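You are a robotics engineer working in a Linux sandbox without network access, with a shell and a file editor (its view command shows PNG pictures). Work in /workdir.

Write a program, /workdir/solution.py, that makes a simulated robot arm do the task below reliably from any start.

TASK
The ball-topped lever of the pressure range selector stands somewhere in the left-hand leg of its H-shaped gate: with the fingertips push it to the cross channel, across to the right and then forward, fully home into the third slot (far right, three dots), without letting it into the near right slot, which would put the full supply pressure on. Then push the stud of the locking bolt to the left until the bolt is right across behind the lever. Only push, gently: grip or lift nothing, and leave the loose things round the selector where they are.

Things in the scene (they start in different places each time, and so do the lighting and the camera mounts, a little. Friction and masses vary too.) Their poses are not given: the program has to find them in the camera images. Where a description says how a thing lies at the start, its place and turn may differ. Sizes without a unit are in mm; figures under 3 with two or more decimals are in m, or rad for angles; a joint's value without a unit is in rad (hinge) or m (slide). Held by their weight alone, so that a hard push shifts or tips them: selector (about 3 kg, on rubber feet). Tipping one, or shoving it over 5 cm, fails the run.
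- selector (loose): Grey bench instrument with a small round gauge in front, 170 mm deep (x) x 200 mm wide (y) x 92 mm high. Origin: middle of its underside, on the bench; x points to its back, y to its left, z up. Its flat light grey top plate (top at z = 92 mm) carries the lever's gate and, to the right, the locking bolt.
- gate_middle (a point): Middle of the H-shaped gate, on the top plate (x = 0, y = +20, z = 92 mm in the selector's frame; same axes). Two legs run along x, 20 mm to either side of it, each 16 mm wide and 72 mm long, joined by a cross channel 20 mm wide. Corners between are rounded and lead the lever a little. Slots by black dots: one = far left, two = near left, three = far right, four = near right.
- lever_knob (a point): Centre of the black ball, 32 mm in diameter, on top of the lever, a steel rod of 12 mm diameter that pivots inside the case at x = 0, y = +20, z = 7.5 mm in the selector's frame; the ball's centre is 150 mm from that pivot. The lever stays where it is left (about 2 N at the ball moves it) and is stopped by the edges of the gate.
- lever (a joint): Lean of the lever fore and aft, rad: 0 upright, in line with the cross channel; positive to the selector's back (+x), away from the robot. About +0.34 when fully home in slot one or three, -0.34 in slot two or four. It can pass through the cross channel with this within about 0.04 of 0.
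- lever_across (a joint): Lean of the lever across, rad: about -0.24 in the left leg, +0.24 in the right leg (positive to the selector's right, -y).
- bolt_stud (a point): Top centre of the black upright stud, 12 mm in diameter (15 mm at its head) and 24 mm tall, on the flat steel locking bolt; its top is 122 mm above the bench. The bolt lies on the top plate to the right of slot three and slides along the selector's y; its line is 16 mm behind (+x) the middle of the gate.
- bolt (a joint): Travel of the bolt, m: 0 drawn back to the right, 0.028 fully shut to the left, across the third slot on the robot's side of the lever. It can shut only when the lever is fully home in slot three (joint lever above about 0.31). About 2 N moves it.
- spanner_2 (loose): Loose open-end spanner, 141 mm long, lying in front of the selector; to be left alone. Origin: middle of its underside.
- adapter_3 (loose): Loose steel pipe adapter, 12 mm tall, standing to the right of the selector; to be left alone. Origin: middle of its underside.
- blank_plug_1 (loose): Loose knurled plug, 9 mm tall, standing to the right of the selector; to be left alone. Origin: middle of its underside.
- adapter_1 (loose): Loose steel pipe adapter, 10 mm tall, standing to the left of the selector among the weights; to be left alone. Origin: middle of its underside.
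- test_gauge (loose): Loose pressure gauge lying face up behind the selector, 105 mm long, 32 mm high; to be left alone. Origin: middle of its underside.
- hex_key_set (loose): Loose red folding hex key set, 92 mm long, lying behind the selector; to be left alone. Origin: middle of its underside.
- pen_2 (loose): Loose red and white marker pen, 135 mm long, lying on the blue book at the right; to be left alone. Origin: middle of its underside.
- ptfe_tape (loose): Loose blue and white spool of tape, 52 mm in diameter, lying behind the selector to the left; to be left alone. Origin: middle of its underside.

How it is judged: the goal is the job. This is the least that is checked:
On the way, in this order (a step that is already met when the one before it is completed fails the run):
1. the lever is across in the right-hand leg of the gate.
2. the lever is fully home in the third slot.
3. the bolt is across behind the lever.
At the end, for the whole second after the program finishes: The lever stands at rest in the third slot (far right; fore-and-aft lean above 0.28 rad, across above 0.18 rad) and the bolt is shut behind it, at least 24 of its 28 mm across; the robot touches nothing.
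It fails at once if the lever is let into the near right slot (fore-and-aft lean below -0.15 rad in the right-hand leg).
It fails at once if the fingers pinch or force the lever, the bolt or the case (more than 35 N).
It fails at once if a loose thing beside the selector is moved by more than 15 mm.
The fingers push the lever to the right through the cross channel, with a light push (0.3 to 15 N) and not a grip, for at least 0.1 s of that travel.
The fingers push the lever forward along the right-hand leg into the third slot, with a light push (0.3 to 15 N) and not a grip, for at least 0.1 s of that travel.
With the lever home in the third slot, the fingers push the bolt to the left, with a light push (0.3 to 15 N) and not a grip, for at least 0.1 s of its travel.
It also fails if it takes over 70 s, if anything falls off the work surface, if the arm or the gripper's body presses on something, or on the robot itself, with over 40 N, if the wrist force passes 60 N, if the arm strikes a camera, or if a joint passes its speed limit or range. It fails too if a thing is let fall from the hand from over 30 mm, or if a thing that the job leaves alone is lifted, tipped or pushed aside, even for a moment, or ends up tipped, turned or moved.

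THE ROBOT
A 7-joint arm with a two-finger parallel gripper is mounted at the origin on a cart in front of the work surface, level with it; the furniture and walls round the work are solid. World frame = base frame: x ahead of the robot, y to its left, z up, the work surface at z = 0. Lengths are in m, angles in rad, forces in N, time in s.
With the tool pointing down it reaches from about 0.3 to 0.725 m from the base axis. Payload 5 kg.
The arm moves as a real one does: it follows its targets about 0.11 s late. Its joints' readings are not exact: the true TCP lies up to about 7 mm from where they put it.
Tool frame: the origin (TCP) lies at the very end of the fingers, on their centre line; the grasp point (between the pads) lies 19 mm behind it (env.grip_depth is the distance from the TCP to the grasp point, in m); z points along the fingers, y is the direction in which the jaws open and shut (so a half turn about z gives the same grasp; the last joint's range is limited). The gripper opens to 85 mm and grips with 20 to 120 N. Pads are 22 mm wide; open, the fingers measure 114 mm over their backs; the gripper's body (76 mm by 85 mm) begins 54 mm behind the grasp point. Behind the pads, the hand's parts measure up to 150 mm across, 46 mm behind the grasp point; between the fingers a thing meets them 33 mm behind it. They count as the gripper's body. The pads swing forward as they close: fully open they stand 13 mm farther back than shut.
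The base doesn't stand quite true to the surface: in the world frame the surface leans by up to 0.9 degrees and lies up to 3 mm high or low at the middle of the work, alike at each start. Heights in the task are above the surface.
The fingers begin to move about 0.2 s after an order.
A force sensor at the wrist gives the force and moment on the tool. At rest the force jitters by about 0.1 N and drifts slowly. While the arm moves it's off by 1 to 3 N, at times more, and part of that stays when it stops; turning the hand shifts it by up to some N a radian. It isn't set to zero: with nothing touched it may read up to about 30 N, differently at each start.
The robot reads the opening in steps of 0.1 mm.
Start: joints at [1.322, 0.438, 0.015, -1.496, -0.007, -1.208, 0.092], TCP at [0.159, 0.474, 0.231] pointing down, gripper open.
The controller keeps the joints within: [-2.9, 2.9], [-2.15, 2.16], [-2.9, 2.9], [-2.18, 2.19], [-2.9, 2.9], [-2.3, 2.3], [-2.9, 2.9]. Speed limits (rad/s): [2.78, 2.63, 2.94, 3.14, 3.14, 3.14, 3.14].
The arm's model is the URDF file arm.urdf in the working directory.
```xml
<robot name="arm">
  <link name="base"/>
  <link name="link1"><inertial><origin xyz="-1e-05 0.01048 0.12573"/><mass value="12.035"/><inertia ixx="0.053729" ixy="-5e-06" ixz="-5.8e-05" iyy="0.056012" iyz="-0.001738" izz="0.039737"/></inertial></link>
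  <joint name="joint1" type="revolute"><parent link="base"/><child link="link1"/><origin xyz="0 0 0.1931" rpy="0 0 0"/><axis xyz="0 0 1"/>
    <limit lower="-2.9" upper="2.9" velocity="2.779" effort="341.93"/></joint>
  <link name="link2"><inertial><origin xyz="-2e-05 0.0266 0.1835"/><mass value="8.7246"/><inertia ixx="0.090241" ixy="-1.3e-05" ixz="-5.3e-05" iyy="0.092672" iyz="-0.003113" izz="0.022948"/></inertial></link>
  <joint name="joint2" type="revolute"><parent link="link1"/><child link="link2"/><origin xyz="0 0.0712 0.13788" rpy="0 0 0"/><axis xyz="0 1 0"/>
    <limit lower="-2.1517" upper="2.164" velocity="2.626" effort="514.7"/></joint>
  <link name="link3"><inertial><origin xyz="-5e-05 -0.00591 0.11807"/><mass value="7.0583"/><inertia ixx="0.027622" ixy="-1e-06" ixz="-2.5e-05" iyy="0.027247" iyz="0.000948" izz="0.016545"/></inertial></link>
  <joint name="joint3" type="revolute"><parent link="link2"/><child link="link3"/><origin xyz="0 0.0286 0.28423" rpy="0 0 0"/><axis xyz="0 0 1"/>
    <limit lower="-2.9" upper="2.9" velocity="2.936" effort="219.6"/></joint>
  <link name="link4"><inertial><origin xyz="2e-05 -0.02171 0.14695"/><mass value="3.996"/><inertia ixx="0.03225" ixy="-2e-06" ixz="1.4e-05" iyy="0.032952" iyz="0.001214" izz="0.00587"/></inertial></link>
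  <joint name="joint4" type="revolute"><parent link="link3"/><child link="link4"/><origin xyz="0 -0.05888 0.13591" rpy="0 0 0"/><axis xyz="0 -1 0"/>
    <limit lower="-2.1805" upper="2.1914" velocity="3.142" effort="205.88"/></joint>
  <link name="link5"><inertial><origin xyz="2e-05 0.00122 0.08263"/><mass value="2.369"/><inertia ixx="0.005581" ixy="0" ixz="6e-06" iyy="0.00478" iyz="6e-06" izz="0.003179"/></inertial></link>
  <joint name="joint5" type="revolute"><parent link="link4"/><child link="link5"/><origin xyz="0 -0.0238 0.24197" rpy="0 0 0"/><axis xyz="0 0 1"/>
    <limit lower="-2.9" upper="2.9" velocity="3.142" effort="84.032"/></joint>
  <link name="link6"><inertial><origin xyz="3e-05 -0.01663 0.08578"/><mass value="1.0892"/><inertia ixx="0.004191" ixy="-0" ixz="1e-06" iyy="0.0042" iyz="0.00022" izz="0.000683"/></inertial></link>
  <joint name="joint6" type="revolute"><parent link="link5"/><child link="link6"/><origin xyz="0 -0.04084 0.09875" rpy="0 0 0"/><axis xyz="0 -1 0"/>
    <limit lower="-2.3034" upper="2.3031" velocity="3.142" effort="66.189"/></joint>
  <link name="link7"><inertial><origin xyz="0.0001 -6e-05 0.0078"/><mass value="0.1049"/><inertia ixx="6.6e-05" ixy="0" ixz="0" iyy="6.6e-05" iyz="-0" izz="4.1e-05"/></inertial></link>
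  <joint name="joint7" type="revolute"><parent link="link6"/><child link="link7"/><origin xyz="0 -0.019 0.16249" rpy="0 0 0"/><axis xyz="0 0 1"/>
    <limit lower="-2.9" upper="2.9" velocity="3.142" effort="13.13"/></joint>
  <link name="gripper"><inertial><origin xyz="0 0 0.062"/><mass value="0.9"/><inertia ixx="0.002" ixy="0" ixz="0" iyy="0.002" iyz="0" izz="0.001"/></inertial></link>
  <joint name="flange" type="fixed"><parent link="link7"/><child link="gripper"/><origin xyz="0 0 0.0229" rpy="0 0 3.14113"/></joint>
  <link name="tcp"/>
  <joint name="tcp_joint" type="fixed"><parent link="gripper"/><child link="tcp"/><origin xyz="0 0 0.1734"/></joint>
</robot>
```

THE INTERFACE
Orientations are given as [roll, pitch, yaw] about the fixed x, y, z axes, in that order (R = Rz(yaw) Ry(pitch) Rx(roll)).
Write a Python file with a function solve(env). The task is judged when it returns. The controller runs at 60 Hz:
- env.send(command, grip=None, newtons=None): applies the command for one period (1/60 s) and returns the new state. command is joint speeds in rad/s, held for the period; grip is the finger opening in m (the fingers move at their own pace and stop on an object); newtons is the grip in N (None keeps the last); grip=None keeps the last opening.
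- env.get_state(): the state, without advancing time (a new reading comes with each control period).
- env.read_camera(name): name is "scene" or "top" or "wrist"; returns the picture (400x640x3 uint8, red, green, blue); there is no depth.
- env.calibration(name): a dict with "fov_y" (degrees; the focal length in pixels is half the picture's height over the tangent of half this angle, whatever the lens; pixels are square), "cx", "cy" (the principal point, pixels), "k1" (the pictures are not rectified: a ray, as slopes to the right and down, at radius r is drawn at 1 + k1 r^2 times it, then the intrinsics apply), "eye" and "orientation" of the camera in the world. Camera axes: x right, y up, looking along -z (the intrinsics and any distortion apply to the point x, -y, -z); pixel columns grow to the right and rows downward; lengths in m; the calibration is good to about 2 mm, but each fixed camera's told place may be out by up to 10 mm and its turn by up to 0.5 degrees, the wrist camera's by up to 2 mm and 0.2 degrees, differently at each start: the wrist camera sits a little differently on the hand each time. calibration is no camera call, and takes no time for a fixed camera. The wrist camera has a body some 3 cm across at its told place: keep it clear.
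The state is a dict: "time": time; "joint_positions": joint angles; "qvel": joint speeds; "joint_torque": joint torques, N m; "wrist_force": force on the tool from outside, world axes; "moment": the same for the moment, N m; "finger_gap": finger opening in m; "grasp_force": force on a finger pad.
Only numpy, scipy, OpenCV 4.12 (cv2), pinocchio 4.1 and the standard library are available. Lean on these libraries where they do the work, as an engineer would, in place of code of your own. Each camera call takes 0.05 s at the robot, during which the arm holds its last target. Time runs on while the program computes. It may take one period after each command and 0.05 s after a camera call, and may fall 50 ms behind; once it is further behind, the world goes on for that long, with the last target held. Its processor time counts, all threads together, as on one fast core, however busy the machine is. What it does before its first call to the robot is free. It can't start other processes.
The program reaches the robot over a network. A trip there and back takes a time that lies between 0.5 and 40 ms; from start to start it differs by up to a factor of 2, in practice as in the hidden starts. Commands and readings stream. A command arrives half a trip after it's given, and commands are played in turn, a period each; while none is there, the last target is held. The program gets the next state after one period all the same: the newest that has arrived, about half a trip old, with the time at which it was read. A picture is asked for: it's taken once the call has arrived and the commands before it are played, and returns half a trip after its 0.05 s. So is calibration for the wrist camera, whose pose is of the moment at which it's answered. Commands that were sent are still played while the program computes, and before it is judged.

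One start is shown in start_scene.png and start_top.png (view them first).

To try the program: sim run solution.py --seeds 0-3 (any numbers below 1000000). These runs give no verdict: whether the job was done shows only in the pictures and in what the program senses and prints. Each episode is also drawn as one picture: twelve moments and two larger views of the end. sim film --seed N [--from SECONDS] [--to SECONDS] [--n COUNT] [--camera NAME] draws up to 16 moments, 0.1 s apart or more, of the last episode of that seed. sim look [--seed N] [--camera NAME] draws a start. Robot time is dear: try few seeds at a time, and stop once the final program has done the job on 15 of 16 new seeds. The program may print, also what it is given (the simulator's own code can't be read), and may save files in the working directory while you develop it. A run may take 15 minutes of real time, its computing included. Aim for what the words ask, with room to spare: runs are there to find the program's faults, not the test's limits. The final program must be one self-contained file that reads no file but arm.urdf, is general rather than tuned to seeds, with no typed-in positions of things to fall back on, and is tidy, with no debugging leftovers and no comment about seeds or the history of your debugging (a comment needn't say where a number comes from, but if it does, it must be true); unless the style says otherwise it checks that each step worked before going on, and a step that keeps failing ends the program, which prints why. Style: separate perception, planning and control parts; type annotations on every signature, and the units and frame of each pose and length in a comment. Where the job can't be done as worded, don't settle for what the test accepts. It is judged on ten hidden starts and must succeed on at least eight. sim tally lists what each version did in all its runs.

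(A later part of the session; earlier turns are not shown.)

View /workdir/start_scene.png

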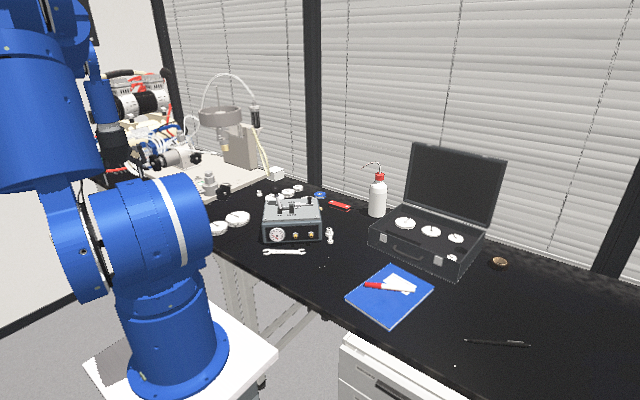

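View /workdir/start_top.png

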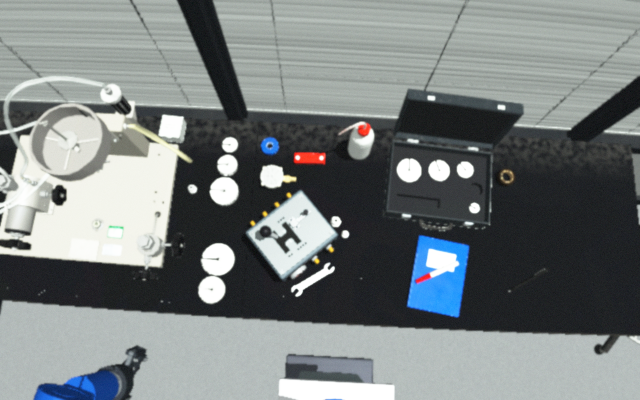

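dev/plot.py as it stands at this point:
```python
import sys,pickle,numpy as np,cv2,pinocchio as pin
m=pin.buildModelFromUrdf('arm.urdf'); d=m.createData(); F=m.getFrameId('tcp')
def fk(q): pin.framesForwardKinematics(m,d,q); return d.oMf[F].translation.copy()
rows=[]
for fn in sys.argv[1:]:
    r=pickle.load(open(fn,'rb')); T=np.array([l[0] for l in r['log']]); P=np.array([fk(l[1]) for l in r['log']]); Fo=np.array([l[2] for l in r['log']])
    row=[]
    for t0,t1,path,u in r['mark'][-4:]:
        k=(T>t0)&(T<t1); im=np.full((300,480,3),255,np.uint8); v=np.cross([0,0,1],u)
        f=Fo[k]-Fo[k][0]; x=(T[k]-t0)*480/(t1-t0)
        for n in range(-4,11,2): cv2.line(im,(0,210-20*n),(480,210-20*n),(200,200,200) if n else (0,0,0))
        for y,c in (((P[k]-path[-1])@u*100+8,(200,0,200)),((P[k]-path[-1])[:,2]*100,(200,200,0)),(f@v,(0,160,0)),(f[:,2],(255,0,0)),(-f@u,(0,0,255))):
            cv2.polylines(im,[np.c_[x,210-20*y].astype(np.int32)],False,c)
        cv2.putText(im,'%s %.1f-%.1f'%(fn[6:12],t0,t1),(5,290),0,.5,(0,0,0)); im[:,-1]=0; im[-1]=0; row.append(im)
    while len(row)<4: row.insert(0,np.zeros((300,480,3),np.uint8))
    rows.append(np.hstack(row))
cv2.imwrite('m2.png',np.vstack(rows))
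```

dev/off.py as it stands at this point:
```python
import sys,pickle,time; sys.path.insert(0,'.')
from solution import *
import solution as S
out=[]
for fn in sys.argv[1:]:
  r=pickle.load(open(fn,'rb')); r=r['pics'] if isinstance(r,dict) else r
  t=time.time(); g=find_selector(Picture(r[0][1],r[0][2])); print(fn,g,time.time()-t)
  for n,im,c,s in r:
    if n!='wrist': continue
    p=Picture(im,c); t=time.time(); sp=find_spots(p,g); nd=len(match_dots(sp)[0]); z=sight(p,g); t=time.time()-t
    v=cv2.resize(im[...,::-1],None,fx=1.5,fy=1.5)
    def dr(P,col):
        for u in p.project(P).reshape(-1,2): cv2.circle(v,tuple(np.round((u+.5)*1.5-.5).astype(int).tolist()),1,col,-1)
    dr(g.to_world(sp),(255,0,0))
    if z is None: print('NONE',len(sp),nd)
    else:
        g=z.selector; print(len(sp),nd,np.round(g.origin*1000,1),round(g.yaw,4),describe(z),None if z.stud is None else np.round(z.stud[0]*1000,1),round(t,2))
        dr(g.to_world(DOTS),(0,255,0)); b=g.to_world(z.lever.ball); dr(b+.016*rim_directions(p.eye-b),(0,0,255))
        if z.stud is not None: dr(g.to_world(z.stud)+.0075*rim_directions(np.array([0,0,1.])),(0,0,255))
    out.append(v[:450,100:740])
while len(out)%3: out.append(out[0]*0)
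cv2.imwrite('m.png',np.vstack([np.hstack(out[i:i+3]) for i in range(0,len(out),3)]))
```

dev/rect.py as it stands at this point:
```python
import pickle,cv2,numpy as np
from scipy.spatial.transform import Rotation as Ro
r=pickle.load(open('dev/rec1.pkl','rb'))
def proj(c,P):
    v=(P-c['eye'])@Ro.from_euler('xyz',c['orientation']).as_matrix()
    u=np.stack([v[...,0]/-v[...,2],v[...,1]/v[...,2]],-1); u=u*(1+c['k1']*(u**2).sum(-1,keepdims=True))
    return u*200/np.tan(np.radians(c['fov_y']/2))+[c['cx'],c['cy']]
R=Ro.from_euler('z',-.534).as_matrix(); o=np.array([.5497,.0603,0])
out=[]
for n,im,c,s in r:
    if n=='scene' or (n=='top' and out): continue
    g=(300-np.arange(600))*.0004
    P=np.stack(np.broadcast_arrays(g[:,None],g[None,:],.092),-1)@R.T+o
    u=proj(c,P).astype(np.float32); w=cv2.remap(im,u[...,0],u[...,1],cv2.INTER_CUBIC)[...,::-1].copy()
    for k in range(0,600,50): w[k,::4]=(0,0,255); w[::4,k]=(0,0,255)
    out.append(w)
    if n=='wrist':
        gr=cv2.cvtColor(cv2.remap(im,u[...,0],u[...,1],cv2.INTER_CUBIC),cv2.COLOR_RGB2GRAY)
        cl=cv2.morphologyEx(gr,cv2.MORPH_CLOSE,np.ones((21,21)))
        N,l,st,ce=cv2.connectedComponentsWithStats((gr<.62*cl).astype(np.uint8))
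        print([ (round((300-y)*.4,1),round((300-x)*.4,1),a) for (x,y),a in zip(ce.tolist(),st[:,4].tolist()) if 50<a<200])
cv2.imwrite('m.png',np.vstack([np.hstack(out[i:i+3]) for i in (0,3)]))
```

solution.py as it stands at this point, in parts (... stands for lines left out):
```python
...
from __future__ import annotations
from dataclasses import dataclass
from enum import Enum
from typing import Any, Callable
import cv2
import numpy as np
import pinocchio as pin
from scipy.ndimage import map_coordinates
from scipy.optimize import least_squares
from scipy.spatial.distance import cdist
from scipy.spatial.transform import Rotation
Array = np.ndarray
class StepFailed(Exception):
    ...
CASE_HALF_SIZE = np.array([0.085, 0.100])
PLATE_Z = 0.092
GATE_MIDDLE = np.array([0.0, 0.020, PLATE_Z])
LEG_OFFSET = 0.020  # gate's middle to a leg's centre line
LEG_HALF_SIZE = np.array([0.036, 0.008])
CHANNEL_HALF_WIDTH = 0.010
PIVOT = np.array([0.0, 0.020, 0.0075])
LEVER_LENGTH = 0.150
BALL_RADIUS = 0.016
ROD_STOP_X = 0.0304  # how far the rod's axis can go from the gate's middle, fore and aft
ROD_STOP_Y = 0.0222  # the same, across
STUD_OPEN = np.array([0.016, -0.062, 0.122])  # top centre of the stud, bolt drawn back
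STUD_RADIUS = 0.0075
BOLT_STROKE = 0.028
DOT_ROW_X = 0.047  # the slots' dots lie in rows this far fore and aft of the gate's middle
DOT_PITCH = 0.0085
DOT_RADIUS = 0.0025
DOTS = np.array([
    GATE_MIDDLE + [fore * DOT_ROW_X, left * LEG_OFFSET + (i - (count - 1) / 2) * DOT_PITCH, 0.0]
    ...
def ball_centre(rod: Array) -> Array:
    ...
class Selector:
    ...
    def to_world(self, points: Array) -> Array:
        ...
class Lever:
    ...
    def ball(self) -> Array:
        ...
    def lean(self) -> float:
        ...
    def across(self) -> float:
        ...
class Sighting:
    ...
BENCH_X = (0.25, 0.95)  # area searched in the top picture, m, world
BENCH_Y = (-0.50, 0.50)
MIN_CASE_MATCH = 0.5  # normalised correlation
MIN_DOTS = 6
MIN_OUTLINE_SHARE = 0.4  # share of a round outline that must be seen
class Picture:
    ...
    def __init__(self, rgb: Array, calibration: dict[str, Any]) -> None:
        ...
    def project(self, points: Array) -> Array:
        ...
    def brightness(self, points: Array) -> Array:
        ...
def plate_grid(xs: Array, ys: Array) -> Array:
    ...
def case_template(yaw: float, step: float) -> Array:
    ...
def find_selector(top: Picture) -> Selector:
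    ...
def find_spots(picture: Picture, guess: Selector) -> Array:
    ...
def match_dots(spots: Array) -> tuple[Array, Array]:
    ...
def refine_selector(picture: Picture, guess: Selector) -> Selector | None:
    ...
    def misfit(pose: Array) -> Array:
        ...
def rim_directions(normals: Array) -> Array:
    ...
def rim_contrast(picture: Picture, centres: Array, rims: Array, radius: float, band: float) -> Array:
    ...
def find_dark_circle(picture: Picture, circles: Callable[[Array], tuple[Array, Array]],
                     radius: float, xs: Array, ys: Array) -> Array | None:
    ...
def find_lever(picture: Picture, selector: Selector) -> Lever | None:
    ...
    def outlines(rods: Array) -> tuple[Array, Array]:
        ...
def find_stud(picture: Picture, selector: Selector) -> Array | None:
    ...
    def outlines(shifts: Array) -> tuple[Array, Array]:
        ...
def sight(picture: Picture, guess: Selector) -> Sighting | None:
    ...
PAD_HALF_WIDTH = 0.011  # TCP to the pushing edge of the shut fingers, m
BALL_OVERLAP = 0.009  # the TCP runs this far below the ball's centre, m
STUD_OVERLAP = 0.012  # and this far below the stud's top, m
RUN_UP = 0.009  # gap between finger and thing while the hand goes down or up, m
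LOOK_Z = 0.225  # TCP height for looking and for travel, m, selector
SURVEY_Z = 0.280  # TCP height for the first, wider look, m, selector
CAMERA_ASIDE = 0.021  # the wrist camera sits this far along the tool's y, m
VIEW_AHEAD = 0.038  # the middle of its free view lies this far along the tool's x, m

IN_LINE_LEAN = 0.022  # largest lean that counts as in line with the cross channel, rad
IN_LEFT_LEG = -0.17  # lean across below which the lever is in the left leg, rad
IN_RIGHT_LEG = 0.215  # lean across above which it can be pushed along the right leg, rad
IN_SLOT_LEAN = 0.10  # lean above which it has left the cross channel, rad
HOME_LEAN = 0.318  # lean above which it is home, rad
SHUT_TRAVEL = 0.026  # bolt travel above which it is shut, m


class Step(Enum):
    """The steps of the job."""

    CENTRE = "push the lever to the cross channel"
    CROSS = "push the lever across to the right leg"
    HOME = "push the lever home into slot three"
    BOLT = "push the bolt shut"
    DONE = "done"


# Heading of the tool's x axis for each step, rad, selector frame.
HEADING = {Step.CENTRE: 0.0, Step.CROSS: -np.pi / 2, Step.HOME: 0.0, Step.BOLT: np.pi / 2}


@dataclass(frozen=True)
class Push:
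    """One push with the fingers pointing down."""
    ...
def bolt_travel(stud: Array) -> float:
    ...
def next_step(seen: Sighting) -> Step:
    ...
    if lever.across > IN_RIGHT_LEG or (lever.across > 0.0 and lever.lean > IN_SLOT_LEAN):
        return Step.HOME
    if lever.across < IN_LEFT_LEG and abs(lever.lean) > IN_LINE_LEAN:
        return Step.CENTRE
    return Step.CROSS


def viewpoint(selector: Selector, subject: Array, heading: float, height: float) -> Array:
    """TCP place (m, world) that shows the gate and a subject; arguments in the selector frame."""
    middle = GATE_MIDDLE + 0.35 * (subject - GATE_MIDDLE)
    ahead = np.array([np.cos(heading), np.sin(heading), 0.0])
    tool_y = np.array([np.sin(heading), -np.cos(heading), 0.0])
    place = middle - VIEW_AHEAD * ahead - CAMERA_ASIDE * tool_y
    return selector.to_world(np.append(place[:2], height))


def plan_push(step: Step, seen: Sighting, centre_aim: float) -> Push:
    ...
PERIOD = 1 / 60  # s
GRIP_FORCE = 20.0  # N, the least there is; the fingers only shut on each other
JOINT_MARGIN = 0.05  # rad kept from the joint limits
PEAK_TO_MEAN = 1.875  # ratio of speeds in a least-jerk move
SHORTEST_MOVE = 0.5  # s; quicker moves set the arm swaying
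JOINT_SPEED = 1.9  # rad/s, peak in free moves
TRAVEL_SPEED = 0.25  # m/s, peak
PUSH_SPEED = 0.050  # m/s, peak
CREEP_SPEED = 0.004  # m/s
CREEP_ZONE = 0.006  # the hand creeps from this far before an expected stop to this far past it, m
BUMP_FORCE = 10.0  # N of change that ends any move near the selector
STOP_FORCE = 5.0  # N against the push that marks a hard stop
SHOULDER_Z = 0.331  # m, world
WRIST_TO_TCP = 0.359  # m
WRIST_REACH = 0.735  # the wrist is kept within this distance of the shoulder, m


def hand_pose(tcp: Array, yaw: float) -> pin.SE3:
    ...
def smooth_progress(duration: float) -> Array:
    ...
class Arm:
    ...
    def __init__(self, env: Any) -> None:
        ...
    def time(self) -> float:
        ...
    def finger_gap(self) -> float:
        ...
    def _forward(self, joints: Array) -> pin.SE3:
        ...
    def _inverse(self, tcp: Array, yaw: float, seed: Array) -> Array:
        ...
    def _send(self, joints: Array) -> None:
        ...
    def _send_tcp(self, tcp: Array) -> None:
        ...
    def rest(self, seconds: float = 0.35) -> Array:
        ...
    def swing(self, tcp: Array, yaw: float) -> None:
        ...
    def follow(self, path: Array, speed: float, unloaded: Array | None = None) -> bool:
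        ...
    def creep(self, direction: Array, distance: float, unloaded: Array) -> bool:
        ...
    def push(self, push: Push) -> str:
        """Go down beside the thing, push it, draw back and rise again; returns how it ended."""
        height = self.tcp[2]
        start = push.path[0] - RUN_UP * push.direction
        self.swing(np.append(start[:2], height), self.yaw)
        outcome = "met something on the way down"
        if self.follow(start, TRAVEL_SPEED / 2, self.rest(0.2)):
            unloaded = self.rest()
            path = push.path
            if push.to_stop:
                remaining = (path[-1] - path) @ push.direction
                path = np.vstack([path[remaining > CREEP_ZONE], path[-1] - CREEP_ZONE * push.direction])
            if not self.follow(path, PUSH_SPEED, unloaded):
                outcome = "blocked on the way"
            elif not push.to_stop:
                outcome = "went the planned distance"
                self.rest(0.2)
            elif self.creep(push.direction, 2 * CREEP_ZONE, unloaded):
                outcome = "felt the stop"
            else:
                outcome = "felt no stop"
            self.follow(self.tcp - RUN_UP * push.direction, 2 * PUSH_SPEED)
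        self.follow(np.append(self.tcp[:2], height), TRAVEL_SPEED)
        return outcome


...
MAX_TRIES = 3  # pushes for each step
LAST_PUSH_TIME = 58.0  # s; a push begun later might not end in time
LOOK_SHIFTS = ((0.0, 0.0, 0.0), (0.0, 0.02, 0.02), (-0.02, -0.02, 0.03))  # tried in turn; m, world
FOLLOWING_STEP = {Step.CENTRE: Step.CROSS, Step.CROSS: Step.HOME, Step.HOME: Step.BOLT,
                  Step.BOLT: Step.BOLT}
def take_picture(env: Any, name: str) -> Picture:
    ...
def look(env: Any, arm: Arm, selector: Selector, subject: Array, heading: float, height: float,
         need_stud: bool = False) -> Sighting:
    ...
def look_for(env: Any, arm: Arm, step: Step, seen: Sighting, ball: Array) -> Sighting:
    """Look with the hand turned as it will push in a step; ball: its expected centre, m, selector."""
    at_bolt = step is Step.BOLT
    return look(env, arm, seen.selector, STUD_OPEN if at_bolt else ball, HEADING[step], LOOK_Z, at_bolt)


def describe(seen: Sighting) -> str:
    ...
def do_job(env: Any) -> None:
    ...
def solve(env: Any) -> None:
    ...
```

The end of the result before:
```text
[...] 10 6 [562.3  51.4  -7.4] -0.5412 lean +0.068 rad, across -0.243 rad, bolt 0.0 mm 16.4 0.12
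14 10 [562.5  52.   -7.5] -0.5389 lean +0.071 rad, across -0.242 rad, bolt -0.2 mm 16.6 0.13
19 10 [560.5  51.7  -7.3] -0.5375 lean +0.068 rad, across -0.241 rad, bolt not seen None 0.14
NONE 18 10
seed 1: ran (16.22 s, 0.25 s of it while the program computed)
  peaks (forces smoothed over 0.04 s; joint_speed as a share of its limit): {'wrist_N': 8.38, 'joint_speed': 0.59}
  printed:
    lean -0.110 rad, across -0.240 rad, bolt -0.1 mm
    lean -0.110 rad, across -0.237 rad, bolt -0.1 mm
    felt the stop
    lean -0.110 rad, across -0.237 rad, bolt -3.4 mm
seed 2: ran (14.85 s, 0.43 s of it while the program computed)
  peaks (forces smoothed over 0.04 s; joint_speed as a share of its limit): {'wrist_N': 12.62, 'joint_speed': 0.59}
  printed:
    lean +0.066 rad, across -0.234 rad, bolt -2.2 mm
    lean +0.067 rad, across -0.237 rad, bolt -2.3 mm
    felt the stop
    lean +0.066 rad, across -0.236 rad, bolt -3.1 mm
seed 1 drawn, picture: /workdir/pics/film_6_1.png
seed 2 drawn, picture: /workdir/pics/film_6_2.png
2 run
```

```bash
cd /workdir; python - <<'E'
s=open('solution.py').read()
s=s.replace("[0.016, -0.062, 0.122]","[0.016, -0.065, 0.122]").replace("HOME_LEAN = 0.318","HOME_LEAN = 0.325").replace("BUMP_FORCE = 10.0","BUMP_FORCE = 8.0")
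s=s.replace('''CREEP_ZONE = 0.006  # the hand creeps from this far before an expected stop to this far past it, m
''','''CREEP_ZONE = 0.005  # the hand creeps from this far before an expected stop, m
CREEP_LENGTH = 0.013  # and for at most this far, m
''').replace("2 * CREEP_ZONE","CREEP_LENGTH")
open('solution.py','w').write(s)
E
cat > dev/spread.py <<'E'
import sys,subprocess,pickle; sys.path.insert(0,'.')
from solution import *
c=pickle.load(open('dev/rec1.pkl','rb'))[0][2]; out=[]
for s in range(6,46):
    fn=subprocess.run(f'sim look --seed {s} --camera top',shell=True,capture_output=True,text=True).stdout.split()[-1]
    im=cv2.imread(fn); p=Picture(im[...,::-1].copy(),c); g=find_selector(p)
    plan=np.nan_to_num(p.brightness(plate_grid(np.arange(*BENCH_X,.003),np.arange(*BENCH_Y,.003))))
    print(s,np.round(g.origin[:2],3),round(np.degrees(g.yaw)),round(cv2.matchTemplate(plan,case_template(g.yaw,.003),cv2.TM_CCOEFF_NORMED).max(),2))
    t=(100-np.arange(200))*.0015; w=np.nan_to_num(p.brightness(g.to_world(plate_grid(t,t)))).astype(np.uint8); cv2.putText(w,str(s),(3,15),0,.5,255); out.append(w)
cv2.imwrite('m.png',np.vstack([np.hstack(out[i:i+8]) for i in range(0,40,8)]))
E
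python dev/spread.py
```

View /workdir/m.png

```text
6 [0.586 0.121] -22 0.81
7 [0.583 0.163] 5 0.86
8 [0.526 0.091] 2 0.83
9 [0.643 0.088] -12 0.81
10 [0.61 0.04] -5 0.7
11 [0.52  0.037] -32 0.78
12 [0.538 0.052] -40 0.8
13 [0.61  0.091] -12 0.82
14 [0.508 0.115] 20 0.81
15 [0.574 0.079] -12 0.86
16 [0.568 0.142] 12 0.78
17 [0.553 0.073] -2 0.84
18 [0.559 0.028] -38 0.77
19 [0.55  0.157] -15 0.8
20 [0.571 0.115] 15 0.76
21 [0.571 0.043] -5 0.81
22 [0.553 0.034] 12 0.81
23 [0.544 0.055] -22 0.78
24 [0.544 0.106] 10 0.87
25 [0.55  0.013] 10 0.82
26 [0.538 0.091] 22 0.83
27 [0.619 0.109] -18 0.79
28 [0.616 0.157] -25 0.78
29 [0.502 0.079] -25 0.81
30 [0.523 0.094] 20 0.77
31 [0.541 0.034] 18 0.86
32 [0.52  0.079] 7 0.84
33 [0.55  0.112] 2 0.81
34 [0.493 0.145] -10 0.81
35 [0.538 0.172] 12 0.81
36 [0.517 0.025] -15 0.83
37 [0.571 0.124] 7 0.83
38 [0.55  0.151] -7 0.83
39 [0.592 0.16 ] 2 0.8
40 [0.517 0.058] -48 0.82
41 [0.58  0.028] -20 0.77
42 [0.61  0.142] -18 0.83
43 [0.583 0.112] 7 0.83
44 [0.514 0.037] 12 0.81
45 [0.574 0.133] 22 0.79
```

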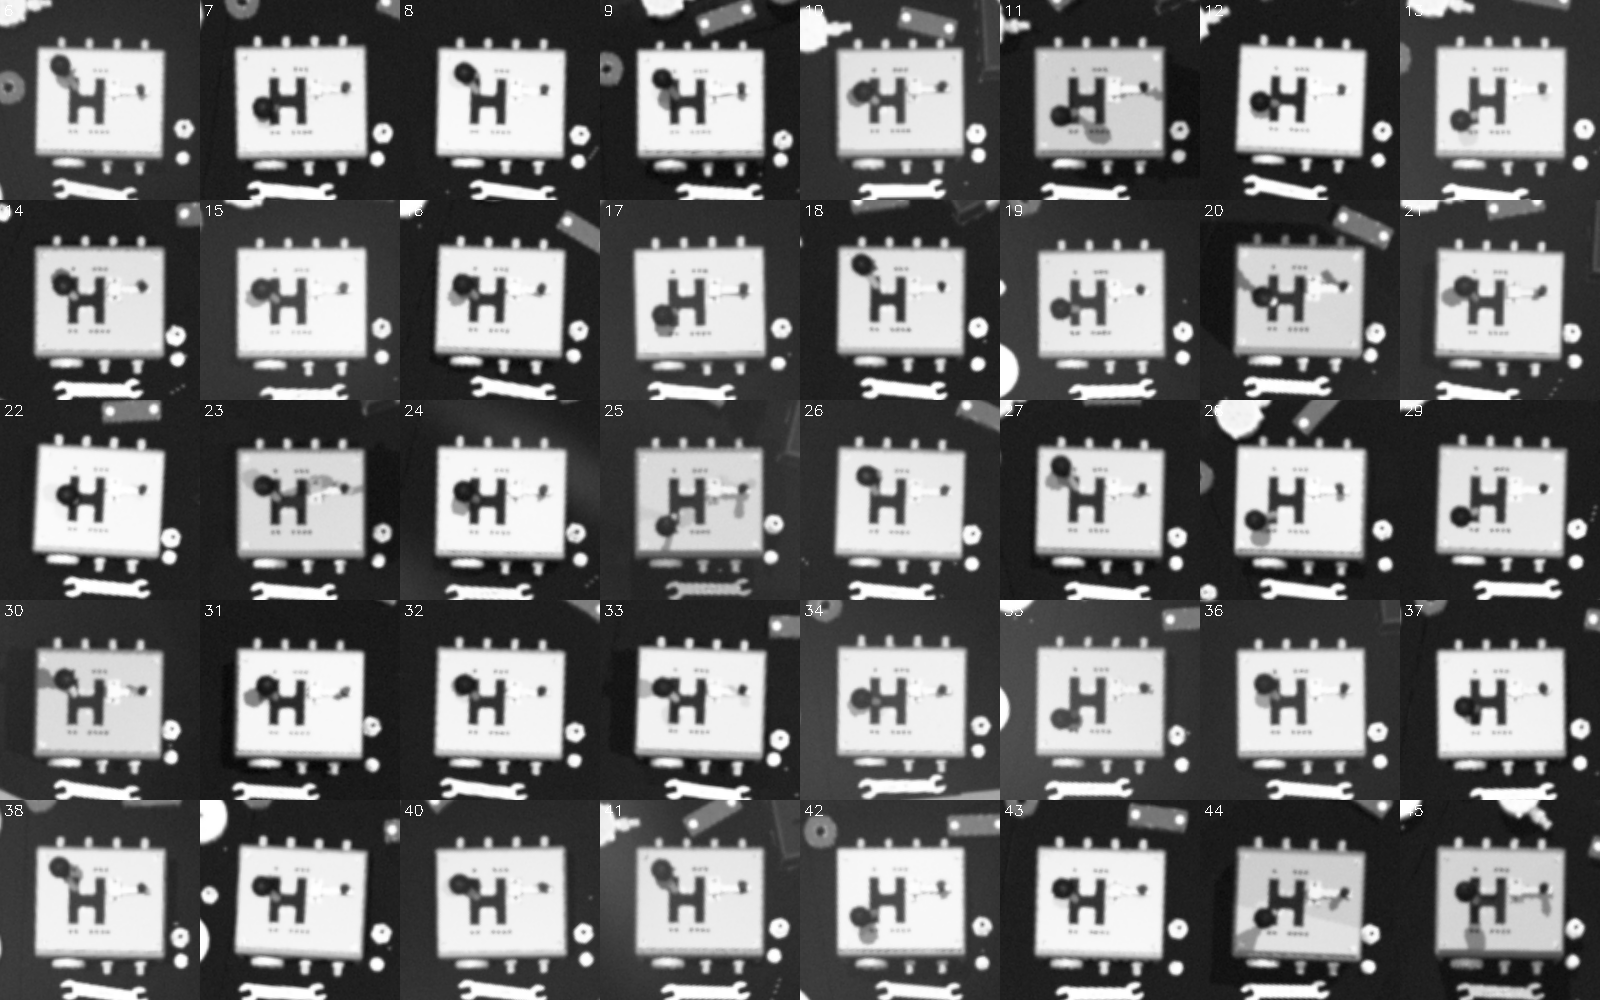

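```bash
cd /workdir; python - <<'E'
s=open('solution.py').read()
s=s.replace('''def viewpoint(''','''def hand_heading(step: Step, selector: Selector) -> float:
    """Heading of the tool's x (rad, selector) for a step; a half turn away if the wrist needs it."""
    twist = selector.yaw + HEADING[step] - np.arctan2(selector.origin[1], selector.origin[0])
    return HEADING[step] - (np.copysign(np.pi, twist) if abs(twist) > MAX_TWIST else 0.0)


def viewpoint(''')
s=s.replace('''
IN_LINE_LEAN =''','''MAX_TWIST = 2.45  # largest turn of the hand from the arm's own bearing, rad

IN_LINE_LEAN =''')
s=s.replace('''    return look(env, arm, seen.selector, STUD_OPEN if at_bolt else ball, HEADING[step], LOOK_Z, at_bolt)
''','''    return look(env, arm, seen.selector, STUD_OPEN if at_bolt else ball,
                hand_heading(step, seen.selector), LOOK_Z, need_stud=at_bolt)
''')
s=s.replace("# Heading of the tool's x axis for each step","# Preferred heading of the tool's x axis for each step")
open('solution.py','w').write(s)
E
rm dev/r_*; cat solution.py dev/tail.py > dev/logged.py; sim run dev/logged.py --seeds 40,27,25,44; python dev/plot.py dev/r_*.pkl;  python dev/off.py dev/r_*.pkl
```

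View /workdir/m2.png

View /workdir/m.png

```text
seed 40: ran (40.27 s, 0.59 s of it while the program computed)
  peaks (forces smoothed over 0.04 s; joint_speed as a share of its limit): {'wrist_N': 9.63, 'joint_speed': 0.59}
  printed:
     4.8 s  lean +0.120 rad, across -0.233 rad, bolt 1.8 mm: push the lever to the cross channel
    10.0 s  went the planned distance
    11.9 s  lean +0.008 rad, across -0.234 rad, bolt not seen: push the lever across to the right leg
          creep past nominal 1.5 mm
    20.1 s  felt the stop
    21.9 s  lean +0.011 rad, across +0.255 rad, bolt 2.0 mm: push the lever home into slot three
          creep past nominal 0.7 mm
    29.2 s  felt the stop
    31.1 s  lean +0.347 rad, across +0.240 rad, bolt 1.6 mm: push the bolt shut
          creep past nominal -0.8 mm
    37.8 s  felt the stop
    38.8 s  lean +0.345 rad, across +0.239 rad, bolt 28.8 mm: done
    dev/r_308504.pkl
seed 27: ran (40.9 s, 0.37 s of it while the program computed)
  peaks (forces smoothed over 0.04 s; joint_speed as a share of its limit): {'wrist_N': 7.61, 'joint_speed': 0.59}
  printed:
     4.7 s  lean +0.269 rad, across -0.236 rad, bolt -0.1 mm: push the lever to the cross channel
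    10.8 s  went the planned distance
    12.8 s  lean +0.012 rad, across -0.251 rad, bolt not seen: push the lever across to the right leg
          creep past nominal 0.8 mm
    20.9 s  felt the stop
    22.7 s  lean +0.013 rad, across +0.253 rad, bolt -0.1 mm: push the lever home into slot three
          creep past nominal -0.1 mm
    29.8 s  felt the stop
    31.7 s  lean +0.346 rad, across +0.241 rad, bolt -0.1 mm: push the bolt shut
          creep past nominal -0.8 mm
    38.5 s  felt the stop
    39.4 s  lean +0.347 rad, across +0.241 rad, bolt 28.0 mm: done
    dev/r_329333.pkl
seed 25: ran (40.99 s, 0.51 s of it while the program computed)
  peaks (forces smoothed over 0.04 s; joint_speed as a share of its limit): {'wrist_N': 7.81, 'joint_speed': 0.59}
  printed:
     4.8 s  lean -0.304 rad, across -0.241 rad, bolt 3.7 mm: push the lever to the cross channel
    10.7 s  went the planned distance
    12.6 s  lean +0.004 rad, across -0.253 rad, bolt not seen: push the lever across to the right leg
          creep past nominal 1.3 mm
    20.8 s  felt the stop
    22.7 s  lean -0.003 rad, across +0.258 rad, bolt 3.8 mm: push the lever home into slot three
          creep past nominal 1.0 mm
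    30.1 s  felt the stop
    32.0 s  lean +0.348 rad, across +0.245 rad, bolt 3.8 mm: push the bolt shut
          creep past nominal -1.6 mm
    38.5 s  felt the stop
    39.5 s  lean +0.348 rad, across +0.245 rad, bolt 27.9 mm: done
    dev/r_320034.pkl
seed 44: ran (40.48 s, 0.55 s of it while the program computed)
  peaks (forces smoothed over 0.04 s; joint_speed as a share of its limit): {'wrist_N': 7.72, 'joint_speed': 0.59}
  printed:
     4.7 s  lean -0.202 rad, across -0.233 rad, bolt 0.4 mm: push the lever to the cross channel
    10.0 s  went the planned distance
    11.9 s  lean +0.005 rad, across -0.230 rad, bolt not seen: push the lever across to the right leg
          creep past nominal 0.9 mm
    19.9 s  felt the stop
    21.8 s  lean +0.009 rad, across +0.257 rad, bolt 0.6 mm: push the lever home into slot three
          creep past nominal 1.4 mm
    29.2 s  felt the stop
    31.2 s  lean +0.347 rad, across +0.244 rad, bolt 0.4 mm: push the bolt shut
          creep past nominal -0.7 mm
    38.0 s  felt the stop
    39.0 s  lean +0.347 rad, across +0.244 rad, bolt 28.1 mm: done
    dev/r_342770.pkl
seed 25 drawn, picture: /workdir/pics/film_10_25.png
seed 27 drawn, picture: /workdir/pics/film_10_27.png
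seed 40 drawn, picture: /workdir/pics/film_10_40.png
seed 44 drawn, picture: /workdir/pics/film_10_44.png
4 run
dev/r_308504.pkl Selector(origin=array([0.505, 0.049, 0.   ]), yaw=-0.6108652381980153) 0.1421213150024414
20 10 [512.9  60.   -7.3] -0.6141 lean +0.123 rad, across -0.233 rad, bolt 1.9 mm 16.8 0.26
15 10 [513.2  59.4  -6.7] -0.6147 lean +0.120 rad, across -0.233 rad, bolt 1.8 mm 16.7 0.24
17 10 [512.7  58.1  -6.7] -0.613 lean +0.008 rad, across -0.234 rad, bolt not seen None 0.17
18 10 [513.3  59.4  -7. ] -0.6145 lean +0.011 rad, across +0.255 rad, bolt 2.0 mm 16.7 0.16
19 9 [511.5  60.6  -7.3] -0.6145 lean +0.347 rad, across +0.240 rad, bolt 1.6 mm 16.2 0.16
15 9 [511.4  60.5  -7.1] -0.6146 lean +0.345 rad, across +0.239 rad, bolt 28.8 mm 16.0 0.14
dev/r_320034.pkl Selector(origin=array([0.52 , 0.004, 0.   ]), yaw=0.17453292519943295) 0.12642526626586914
14 10 [521.8   9.1  -5.3] 0.1601 lean -0.307 rad, across -0.239 rad, bolt 4.3 mm 16.6 0.16
12 9 [521.5   8.2  -5.4] 0.1595 lean -0.304 rad, across -0.241 rad, bolt 3.7 mm 16.3 0.19
19 10 [522.6   6.7  -5.2] 0.159 lean +0.004 rad, across -0.253 rad, bolt not seen None 0.29
16 10 [522.    8.6  -4.9] 0.1587 lean -0.003 rad, across +0.258 rad, bolt 3.8 mm 16.4 0.21
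20 9 [520.6   8.5  -4.6] 0.1598 lean +0.348 rad, across +0.245 rad, bolt 3.8 mm 16.2 0.26
14 9 [520.7   8.8  -4.6] 0.1602 lean +0.348 rad, across +0.245 rad, bolt 27.9 mm 16.1 0.25
dev/r_329333.pkl Selector(origin=array([0.601, 0.097, 0.   ]), yaw=-0.2617993877991494) 0.22574472427368164
19 10 [589.6  99.7  -6.5] -0.2941 lean +0.269 rad, across -0.236 rad, bolt 0.3 mm 16.7 0.23
15 10 [589.7  99.4  -6.2] -0.2948 lean +0.269 rad, across -0.236 rad, bolt -0.1 mm 16.6 0.29
20 10 [586.9 101.1  -6.3] -0.2941 lean +0.012 rad, across -0.251 rad, bolt not seen None 0.3
15 10 [589.8  99.3  -6.5] -0.2957 lean +0.013 rad, across +0.253 rad, bolt -0.1 mm 16.4 0.14
15 9 [591.  103.   -6.5] -0.296 lean +0.346 rad, across +0.241 rad, bolt -0.1 mm 16.2 0.17
14 9 [590.9 103.1  -6.8] -0.2956 lean +0.347 rad, across +0.241 rad, bolt 28.0 mm 16.1 0.21
dev/r_342770.pkl Selector(origin=array([0.514, 0.043, 0.   ]), yaw=0.30543261909900765) 0.18271112442016602
17 9 [497.   44.2  -3.9] 0.2671 lean -0.204 rad, across -0.230 rad, bolt 1.0 mm 17.0 0.22
15 9 [497.   43.4  -4.4] 0.2673 lean -0.202 rad, across -0.233 rad, bolt 0.4 mm 16.4 0.2
16 10 [497.7  41.9  -4.4] 0.2661 lean +0.005 rad, across -0.230 rad, bolt not seen None 0.23
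13 10 [497.3  44.2  -4.1] 0.2655 lean +0.009 rad, across +0.257 rad, bolt 0.6 mm 16.8 0.21
13 9 [496.4  44.1  -3.9] 0.2667 lean +0.347 rad, across +0.244 rad, bolt 0.4 mm 16.1 0.16
15 9 [496.5  44.3  -3.9] 0.2672 lean +0.347 rad, across +0.244 rad, bolt 28.1 mm 15.9 0.15
```

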